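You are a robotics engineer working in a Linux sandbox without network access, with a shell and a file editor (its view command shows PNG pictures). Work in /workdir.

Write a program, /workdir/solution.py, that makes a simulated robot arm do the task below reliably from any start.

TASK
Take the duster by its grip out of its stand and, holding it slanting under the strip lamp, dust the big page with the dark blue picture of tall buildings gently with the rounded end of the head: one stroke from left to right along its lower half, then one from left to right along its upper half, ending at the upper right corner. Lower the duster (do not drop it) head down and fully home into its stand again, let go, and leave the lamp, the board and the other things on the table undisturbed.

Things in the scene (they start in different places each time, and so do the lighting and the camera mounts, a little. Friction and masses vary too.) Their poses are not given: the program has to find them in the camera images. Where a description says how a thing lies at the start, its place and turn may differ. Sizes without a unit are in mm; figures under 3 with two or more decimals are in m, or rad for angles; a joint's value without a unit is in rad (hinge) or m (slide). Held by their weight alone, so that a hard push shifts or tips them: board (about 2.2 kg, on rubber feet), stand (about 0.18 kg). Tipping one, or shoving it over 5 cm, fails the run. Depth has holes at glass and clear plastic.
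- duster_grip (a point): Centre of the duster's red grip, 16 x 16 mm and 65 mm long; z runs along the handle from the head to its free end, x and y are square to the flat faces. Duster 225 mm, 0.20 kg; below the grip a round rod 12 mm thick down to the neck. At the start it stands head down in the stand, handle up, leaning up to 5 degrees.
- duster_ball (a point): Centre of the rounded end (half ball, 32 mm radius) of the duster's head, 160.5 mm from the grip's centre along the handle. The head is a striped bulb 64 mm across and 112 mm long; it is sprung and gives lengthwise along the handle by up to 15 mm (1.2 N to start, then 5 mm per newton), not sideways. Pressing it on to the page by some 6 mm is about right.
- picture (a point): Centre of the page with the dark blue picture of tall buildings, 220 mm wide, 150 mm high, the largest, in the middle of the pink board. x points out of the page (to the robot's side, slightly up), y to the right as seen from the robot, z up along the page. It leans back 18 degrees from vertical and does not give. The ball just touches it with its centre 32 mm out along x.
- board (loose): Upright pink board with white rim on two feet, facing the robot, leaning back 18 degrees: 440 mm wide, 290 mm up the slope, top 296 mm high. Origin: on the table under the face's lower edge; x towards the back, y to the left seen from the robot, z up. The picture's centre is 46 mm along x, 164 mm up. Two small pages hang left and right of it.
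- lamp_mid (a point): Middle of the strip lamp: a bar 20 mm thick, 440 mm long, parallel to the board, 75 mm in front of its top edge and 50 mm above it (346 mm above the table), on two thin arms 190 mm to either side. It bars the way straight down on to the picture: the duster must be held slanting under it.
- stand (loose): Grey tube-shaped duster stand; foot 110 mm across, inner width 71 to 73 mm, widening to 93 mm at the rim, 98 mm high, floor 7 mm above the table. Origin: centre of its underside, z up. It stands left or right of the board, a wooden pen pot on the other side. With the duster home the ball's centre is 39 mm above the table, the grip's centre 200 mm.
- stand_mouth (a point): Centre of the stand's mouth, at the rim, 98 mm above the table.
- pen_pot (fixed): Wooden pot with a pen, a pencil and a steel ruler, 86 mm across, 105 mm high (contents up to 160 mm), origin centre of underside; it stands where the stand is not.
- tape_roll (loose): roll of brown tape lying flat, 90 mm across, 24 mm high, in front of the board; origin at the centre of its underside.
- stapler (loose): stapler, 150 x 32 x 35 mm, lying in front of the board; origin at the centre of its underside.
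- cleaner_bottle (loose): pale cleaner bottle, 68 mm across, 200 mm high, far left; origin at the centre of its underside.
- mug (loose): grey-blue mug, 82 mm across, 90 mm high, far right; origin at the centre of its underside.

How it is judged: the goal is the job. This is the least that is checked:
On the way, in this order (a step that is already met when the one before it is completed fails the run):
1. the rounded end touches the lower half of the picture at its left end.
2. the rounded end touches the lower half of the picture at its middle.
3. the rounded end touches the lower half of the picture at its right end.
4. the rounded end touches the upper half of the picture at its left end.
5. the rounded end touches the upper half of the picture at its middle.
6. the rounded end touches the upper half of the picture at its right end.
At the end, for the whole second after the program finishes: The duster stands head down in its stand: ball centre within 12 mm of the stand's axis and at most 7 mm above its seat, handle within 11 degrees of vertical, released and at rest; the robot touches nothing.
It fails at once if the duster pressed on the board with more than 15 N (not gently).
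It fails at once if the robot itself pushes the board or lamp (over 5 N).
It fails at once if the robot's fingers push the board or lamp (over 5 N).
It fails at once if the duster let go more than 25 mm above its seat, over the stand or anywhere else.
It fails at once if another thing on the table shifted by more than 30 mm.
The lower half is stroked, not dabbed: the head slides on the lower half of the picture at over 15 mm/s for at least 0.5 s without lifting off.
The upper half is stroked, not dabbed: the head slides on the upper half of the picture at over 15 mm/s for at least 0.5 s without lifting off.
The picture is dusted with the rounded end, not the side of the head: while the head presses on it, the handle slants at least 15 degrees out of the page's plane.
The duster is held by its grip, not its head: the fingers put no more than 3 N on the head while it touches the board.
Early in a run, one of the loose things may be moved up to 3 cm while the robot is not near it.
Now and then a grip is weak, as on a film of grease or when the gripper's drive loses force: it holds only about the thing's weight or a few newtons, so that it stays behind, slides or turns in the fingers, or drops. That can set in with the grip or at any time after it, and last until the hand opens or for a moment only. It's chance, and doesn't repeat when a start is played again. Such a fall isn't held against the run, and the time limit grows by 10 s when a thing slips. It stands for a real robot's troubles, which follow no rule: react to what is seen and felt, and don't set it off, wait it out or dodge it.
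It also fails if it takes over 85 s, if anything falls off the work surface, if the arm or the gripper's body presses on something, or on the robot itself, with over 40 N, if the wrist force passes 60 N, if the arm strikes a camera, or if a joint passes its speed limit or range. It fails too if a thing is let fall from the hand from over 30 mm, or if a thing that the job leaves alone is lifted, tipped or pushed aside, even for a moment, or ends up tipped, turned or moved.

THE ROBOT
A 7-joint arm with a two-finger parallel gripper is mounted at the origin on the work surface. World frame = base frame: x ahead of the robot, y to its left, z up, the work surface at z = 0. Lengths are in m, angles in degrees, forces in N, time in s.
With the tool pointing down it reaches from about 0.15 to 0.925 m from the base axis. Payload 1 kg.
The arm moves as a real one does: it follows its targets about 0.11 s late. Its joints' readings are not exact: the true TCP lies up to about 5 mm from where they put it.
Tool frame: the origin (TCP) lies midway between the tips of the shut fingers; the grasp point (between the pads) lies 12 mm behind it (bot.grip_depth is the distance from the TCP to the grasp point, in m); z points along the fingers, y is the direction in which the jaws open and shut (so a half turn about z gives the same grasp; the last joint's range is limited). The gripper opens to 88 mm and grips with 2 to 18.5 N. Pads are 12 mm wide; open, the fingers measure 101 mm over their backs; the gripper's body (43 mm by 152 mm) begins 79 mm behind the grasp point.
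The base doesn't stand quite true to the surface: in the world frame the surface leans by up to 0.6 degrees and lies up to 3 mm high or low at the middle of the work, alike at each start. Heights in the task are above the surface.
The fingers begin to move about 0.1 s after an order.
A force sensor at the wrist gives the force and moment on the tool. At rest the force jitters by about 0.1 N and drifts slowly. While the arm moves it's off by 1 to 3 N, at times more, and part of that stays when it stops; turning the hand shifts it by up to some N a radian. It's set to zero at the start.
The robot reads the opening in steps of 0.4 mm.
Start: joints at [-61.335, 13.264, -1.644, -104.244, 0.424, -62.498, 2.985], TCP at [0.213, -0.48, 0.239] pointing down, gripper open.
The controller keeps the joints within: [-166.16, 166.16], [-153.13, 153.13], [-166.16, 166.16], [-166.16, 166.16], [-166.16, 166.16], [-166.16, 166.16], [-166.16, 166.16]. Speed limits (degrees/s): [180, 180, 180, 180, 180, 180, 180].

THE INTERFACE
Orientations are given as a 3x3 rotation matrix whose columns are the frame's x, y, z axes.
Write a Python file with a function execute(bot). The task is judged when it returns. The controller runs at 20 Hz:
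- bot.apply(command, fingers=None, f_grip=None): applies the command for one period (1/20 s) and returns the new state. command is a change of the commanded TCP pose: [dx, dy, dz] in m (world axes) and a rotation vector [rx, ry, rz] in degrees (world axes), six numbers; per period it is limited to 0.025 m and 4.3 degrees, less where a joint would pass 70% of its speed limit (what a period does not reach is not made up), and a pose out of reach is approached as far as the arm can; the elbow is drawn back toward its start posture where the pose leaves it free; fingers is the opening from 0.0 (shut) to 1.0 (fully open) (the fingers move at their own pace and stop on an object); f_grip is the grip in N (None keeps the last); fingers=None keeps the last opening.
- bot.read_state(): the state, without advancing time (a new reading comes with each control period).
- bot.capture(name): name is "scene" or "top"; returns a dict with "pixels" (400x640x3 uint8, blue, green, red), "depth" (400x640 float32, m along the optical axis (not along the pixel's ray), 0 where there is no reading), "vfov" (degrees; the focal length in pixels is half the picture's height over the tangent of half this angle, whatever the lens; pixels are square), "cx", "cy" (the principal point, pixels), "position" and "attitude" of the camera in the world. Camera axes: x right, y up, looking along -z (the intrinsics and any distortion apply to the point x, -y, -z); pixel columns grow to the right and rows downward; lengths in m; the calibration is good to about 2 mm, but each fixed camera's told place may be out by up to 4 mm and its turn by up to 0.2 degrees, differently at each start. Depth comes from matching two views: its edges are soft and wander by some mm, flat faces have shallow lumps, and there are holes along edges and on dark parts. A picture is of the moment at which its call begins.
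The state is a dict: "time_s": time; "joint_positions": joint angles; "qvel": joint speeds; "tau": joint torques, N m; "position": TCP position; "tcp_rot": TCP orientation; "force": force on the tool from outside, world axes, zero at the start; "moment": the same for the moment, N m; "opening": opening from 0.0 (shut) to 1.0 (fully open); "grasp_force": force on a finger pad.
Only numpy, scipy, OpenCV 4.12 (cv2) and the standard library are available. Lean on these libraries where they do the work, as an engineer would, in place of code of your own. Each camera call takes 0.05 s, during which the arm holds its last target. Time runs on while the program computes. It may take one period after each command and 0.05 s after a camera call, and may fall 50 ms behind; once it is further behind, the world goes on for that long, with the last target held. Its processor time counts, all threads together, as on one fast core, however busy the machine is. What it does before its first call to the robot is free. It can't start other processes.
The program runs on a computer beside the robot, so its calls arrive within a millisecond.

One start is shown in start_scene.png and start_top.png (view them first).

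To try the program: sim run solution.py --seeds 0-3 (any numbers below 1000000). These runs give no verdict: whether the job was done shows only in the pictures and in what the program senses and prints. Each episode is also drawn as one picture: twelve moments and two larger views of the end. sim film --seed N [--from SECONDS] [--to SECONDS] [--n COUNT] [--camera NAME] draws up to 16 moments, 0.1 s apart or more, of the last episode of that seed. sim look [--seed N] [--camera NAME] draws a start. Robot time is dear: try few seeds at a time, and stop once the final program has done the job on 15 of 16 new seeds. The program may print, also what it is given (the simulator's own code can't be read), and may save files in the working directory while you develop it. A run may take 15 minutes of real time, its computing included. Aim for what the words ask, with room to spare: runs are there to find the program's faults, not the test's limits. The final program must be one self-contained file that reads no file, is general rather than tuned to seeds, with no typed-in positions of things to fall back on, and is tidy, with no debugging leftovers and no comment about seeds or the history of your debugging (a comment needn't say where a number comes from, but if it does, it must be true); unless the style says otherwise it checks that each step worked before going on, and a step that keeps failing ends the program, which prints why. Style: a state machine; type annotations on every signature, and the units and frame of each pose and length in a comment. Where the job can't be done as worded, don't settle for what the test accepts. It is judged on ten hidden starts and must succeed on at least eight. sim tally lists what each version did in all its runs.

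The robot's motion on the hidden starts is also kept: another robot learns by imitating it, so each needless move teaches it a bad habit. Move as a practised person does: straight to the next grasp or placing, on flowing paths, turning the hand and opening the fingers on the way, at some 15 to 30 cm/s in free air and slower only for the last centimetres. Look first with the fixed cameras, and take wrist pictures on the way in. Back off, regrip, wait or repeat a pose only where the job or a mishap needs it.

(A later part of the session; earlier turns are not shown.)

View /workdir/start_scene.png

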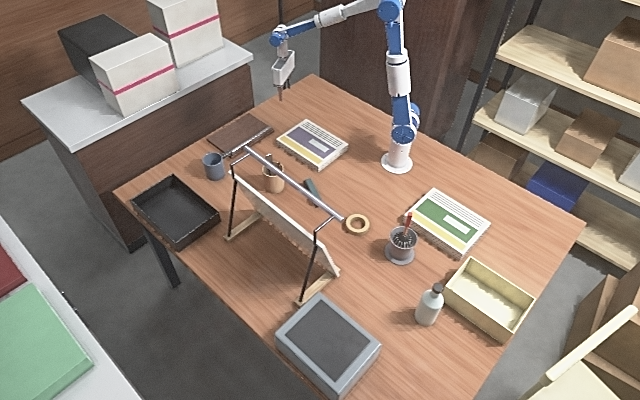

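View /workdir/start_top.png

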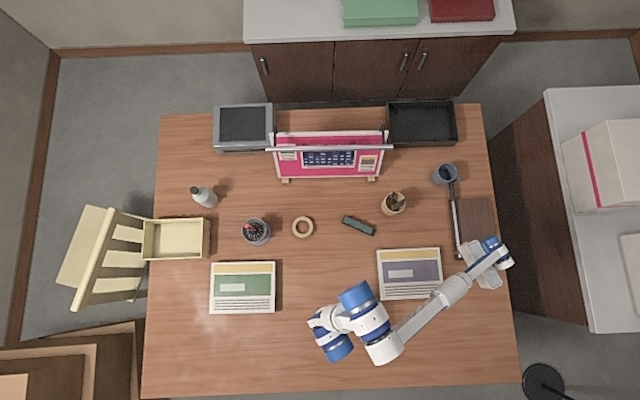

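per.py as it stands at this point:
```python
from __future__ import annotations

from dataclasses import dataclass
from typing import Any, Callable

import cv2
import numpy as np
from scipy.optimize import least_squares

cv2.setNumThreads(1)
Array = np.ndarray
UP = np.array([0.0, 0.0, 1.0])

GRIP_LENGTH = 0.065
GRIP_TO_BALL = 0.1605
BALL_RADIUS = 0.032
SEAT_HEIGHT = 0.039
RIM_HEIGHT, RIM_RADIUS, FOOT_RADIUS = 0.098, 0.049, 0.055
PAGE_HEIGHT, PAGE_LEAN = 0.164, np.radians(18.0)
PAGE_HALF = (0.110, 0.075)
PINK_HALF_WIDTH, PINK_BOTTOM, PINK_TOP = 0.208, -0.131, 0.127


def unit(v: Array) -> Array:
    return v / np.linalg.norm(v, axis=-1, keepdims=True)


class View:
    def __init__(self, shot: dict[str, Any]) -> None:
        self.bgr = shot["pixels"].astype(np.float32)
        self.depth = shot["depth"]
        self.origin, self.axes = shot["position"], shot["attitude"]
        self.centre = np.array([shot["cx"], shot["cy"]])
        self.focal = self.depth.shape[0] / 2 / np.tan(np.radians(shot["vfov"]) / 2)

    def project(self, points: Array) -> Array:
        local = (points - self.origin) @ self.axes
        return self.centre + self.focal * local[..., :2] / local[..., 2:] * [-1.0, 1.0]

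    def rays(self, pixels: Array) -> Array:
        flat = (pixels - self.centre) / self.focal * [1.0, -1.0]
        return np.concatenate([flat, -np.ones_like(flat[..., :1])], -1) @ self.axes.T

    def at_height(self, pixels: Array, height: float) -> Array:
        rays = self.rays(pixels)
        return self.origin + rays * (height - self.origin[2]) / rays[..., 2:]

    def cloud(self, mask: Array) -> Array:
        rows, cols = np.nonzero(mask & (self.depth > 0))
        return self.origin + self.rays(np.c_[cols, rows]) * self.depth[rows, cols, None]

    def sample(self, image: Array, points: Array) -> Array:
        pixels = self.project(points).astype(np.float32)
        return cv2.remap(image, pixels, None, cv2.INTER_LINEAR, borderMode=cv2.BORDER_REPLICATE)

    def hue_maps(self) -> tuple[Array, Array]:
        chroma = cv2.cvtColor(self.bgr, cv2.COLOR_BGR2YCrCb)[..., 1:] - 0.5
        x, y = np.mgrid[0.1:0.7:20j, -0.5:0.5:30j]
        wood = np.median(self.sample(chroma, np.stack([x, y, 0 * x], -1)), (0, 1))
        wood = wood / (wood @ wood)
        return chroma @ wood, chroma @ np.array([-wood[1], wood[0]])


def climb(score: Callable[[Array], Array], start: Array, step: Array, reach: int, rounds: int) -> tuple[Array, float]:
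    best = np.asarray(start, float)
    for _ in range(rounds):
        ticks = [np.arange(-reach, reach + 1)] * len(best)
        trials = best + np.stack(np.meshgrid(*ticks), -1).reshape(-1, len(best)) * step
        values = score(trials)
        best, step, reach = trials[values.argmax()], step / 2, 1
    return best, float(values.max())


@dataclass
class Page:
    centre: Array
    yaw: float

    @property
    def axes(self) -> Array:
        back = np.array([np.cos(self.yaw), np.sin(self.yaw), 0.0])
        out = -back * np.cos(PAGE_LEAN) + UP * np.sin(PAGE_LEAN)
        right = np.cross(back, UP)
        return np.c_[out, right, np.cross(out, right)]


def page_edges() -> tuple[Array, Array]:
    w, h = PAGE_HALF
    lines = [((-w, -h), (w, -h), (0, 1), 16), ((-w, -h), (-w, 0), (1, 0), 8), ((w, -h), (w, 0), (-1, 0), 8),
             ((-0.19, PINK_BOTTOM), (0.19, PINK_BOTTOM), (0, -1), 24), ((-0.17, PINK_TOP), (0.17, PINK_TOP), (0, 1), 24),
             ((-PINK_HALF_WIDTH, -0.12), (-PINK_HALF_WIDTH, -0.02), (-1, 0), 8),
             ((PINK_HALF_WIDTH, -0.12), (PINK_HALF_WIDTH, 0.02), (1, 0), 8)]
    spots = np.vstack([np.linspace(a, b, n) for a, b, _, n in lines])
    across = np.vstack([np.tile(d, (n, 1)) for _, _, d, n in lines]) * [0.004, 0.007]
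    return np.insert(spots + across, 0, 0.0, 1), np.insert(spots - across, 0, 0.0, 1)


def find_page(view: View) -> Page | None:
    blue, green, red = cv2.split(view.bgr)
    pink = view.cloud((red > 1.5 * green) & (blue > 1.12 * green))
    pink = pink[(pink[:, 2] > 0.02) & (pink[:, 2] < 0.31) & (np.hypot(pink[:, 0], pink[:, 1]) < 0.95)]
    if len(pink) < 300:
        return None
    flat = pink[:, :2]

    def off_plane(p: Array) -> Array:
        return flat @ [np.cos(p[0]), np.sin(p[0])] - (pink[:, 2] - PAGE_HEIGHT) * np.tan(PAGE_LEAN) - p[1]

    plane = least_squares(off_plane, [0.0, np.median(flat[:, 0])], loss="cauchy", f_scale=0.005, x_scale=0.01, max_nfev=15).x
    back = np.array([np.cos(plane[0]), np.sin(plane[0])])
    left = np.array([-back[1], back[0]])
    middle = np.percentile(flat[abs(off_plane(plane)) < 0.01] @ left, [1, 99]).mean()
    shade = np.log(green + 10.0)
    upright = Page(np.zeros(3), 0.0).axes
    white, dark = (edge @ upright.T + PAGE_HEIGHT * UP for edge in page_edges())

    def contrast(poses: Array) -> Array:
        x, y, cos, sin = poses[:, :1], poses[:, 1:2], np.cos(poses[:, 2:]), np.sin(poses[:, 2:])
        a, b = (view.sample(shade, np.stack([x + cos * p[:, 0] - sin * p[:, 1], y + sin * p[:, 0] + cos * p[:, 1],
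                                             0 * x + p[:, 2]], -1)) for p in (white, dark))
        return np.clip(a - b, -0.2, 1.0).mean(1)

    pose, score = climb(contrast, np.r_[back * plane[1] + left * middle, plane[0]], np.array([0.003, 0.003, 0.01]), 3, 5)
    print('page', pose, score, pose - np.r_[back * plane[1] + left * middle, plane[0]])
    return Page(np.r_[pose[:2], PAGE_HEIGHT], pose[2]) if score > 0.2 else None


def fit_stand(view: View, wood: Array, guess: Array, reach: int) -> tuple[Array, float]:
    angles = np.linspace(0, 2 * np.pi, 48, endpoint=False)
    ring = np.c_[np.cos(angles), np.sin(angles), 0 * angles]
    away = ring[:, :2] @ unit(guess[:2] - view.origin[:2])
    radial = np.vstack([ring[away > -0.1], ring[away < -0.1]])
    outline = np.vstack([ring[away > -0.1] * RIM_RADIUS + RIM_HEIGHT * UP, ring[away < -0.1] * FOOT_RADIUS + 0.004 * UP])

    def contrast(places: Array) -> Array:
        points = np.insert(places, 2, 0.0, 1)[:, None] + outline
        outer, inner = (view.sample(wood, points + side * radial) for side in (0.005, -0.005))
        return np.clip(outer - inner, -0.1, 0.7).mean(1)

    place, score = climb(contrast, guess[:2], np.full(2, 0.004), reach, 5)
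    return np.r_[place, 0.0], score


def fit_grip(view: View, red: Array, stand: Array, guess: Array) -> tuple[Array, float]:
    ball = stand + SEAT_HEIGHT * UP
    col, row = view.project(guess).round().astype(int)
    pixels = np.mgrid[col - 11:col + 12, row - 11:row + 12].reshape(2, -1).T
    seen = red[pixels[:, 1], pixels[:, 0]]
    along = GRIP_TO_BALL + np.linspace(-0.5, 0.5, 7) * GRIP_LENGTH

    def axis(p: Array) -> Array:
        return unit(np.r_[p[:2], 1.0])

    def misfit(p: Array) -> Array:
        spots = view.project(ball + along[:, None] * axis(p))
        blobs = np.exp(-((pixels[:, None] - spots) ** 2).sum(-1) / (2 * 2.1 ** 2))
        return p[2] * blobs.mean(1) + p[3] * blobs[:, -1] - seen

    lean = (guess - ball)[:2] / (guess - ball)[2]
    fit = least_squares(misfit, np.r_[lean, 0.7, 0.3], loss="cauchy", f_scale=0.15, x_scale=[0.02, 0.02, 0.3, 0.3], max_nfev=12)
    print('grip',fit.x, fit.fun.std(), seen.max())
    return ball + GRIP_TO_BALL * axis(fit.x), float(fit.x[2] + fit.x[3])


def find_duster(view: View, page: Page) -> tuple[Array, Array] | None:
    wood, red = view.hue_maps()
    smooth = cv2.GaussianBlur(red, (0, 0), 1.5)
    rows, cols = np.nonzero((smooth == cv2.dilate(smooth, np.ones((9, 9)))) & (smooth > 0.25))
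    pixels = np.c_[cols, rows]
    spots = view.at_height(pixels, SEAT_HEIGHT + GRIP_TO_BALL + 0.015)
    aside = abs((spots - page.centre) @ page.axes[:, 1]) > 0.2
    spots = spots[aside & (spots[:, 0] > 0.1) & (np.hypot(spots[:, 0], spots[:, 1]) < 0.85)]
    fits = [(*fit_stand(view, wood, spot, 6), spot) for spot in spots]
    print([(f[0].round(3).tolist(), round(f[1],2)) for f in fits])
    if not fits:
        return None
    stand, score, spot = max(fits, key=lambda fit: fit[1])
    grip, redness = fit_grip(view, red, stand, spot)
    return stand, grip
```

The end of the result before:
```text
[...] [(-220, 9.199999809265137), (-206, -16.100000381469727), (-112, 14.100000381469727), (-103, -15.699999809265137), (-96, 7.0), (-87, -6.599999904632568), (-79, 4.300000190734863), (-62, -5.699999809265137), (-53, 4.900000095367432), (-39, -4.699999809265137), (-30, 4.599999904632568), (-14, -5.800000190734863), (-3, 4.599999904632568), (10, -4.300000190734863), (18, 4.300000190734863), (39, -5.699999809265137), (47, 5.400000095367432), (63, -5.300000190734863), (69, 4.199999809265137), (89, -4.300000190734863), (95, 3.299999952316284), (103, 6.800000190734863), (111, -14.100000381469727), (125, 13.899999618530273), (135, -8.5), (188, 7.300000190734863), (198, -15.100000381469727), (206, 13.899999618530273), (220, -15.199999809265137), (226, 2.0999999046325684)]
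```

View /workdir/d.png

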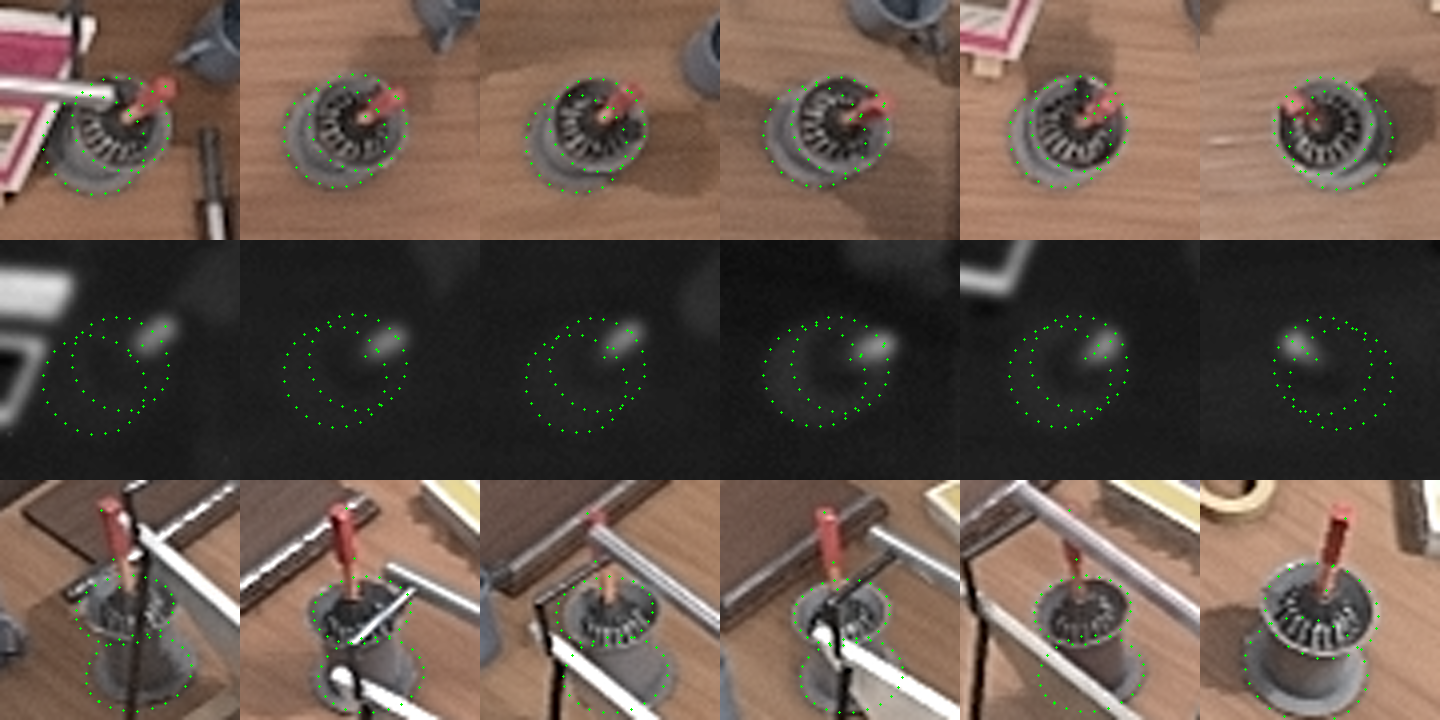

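```bash
cd /workdir; sed -i '/print(/d; s/= 0.208, -0.131, 0.127/= 0.206, -0.131, 0.129/' per.py; cat per.py > ex1.py; cat >> ex1.py <<'E'

import pickle
from scipy.spatial.transform import Rotation as Rot
def execute(bot):
    s=bot.read_state(); log=[]; pics=[]
    v=View(bot.capture('top')); pg=find_page(v); st,g=find_duster(v,pg)
    C=dict(p=s['position'].copy(),R=s['tcp_rot'].copy(),tag='')
    def step(p,R,**k):
        s=bot.apply(np.r_[p-C['p'],Rot.from_matrix(R@C['R'].T).as_rotvec(degrees=True)],**k); C['p']=p;C['R']=R
        log.append(dict(s,cp=p,cR=R,tag=C['tag'])); return s
    def move(p,R,T,tag,lin=False,**k):
        C['tag']=tag; p0,R0=C['p'],C['R']; w=Rot.from_matrix(R@R0.T).as_rotvec(); n=int(T*20)
        for i in range(1,n+1):
            u=i/n
            if not lin: u=u**3*(10-15*u+6*u*u)
            s=step(p0+(p-p0)*u,Rot.from_rotvec(w*u).as_matrix()@R0,**k)
            if lin and np.linalg.norm(s['force'])>12: break
    def hold(T,tag,**k): move(C['p'],C['R'],T,tag,**k)
    def snap(): pics.append((log[-1],bot.capture('top'),bot.capture('scene')))
    back=np.array([np.cos(pg.yaw),np.sin(pg.yaw),0]); left=np.cross(UP,back)
    y=-back if g[1]<0 else left
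    R=np.c_[np.cross(y,-UP),y,-UP]
    tip=g-UP*.025
    move(np.array([tip[0]-.08,tip[1],.32]),R,2.5 if g[1]<0 else 4,'to',fingers=.5)
    move(tip+UP*.08,R,1,'to'); hold(.4,'h'); snap()
    move(tip,R,1,'down'); hold(.5,'h'); snap()
    hold(1.2,'close',fingers=0,f_grip=18.5); snap()
    move(tip+UP*.11,R,1.2,'lift'); hold(1,'h'); snap()
    e=np.radians(40); h=-back*np.cos(e)+UP*np.sin(e); L=GRIP_TO_BALL-.025
    R2=Rot.from_rotvec(-left*(np.pi/2-e)).as_matrix()@R
    def at(o,y,z): return pg.centre+pg.axes@[o+.032,y,z]+h*L
    move(C['p']-back*.1,R,1,'back')
    move(at(.04,-.09,-.038),R2,3.5,'toboard'); hold(1,'h'); snap()
    move(at(.015,-.09,-.038),R2,.6,'near')
    move(at(-.008,-.09,-.038),R2,1.5,'touch',lin=True); hold(1,'h'); snap()
    move(at(-.008,.09,-.038),R2,2,'stroke'); hold(.6,'h'); snap()
    move(at(.03,.09,-.038),R2,.6,'off'); hold(.6,'h')
    move(at(.03,-.09,.04),R2,1.5,'ret'); hold(.6,'h')
    move(at(-.008,-.09,.04),R2,1.3,'touch',lin=True); hold(.6,'h'); snap()
    move(at(-.008,.095,.05),R2,2,'stroke'); hold(.6,'h'); snap()
    move(at(.06,.095,.05),R2,.8,'off'); hold(.6,'h')
    move(tip+UP*.11-back*.1,R,3,'ret'); move(tip+UP*.11,R,1,'ret');hold(.5,'h'); snap()
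    move(tip,R,1.5,'insert'); hold(.5,'h'); hold(.8,'open',fingers=.5); move(tip+UP*.08,R,1,'up'); snap()
    pickle.dump((log,pics,pg.centre,pg.yaw,st,g),open('data/ex_%s.pkl'%('R' if g[1]<0 else 'L'),'wb'))
E
sim run ex1.py --seeds 4-5; ls pics
```

```text
seed 4: ran (39.95 s)
  peaks (forces smoothed over 0.04 s; joint_speed as a share of its limit): {'wrist_N': 2.62, 'joint_speed': 0.5}
seed 5: ran (41.5 s, 0.05 s of it while the program computed)
  peaks (forces smoothed over 0.04 s; joint_speed as a share of its limit): {'wrist_N': 5.81, 'joint_speed': 0.7}
seed 4 drawn, picture: /workdir/pics/film_8_4.png
seed 5 drawn, picture: /workdir/pics/film_8_5.png
2 run
film_8_4.png
film_8_5.png
look_2.png
```

View /workdir/pics/film_8_4.png

View /workdir/pics/film_8_5.png

```bash
cd /workdir; cat > plot.py <<'E'
import numpy as np, cv2
def plot(t,panels,tags,fn,W=1800,H=210):
    out=[]; t=np.asarray(t); X=lambda x:(50+(x-t[0])/(t[-1]-t[0])*(W-60))
    cols=[(0,0,220),(0,160,0),(220,0,0),(0,0,0),(200,0,200),(0,160,220),(160,160,0)]
    for name,Y in panels.items():
        Y=np.asarray(Y,float).reshape(len(t),-1); im=np.full((H,W,3),255,'u1'); lo,hi=np.nanmin(Y),np.nanmax(Y)+1e-9
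        f=lambda y:H-10-(y-lo)/(hi-lo)*(H-30)
        st=10**np.floor(np.log10((hi-lo)/3)); st*=5 if (hi-lo)/st>20 else 2 if (hi-lo)/st>8 else 1
        for g in np.arange(np.ceil(lo/st)*st,hi,st):
            cv2.line(im,(50,int(f(g))),(W,int(f(g))),(225,)*3); cv2.putText(im,'%g'%round(g,5),(2,int(f(g))+4),0,.4,(0,0,0))
        for i in range(len(t)):
            if i==0 or tags[i]!=tags[i-1]:
                x=int(X(t[i])); cv2.line(im,(x,0),(x,H),(190,)*3)
                if not out: cv2.putText(im,'%s'%tags[i],(x+1,10),0,.35,(0,0,0)); cv2.putText(im,'%.1f'%t[i],(x+1,22),0,.35,(0,0,0))
        for j in range(Y.shape[1]): cv2.polylines(im,[np.c_[X(t),f(Y[:,j])].astype('i4')],False,cols[j],1,cv2.LINE_AA)
        cv2.putText(im,name,(60,40),0,.6,(0,0,0)); out.append(im)
    cv2.imwrite(fn,np.vstack(out))
E
cat > t.py <<'E'
import pickle
from plot import *
from scipy.spatial.transform import Rotation as Rot
for n in 'RL':
  log,pics,*_=pickle.load(open(f'data/ex_{n}.pkl','rb'))
  A=lambda k:np.array([l[k] for l in log])
  plot(A('time_s'),dict(F=A('force'),M=A('moment'),q=A('joint_positions'),err=(A('position')-A('cp'))[:,:]*1e3,op=np.clip(A('opening')*88,10,26),gf=A('grasp_force')),A('tag'),f'p{n}.png',H=240)
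E
python3 t.py
```

View /workdir/pR.png

View /workdir/pL.png

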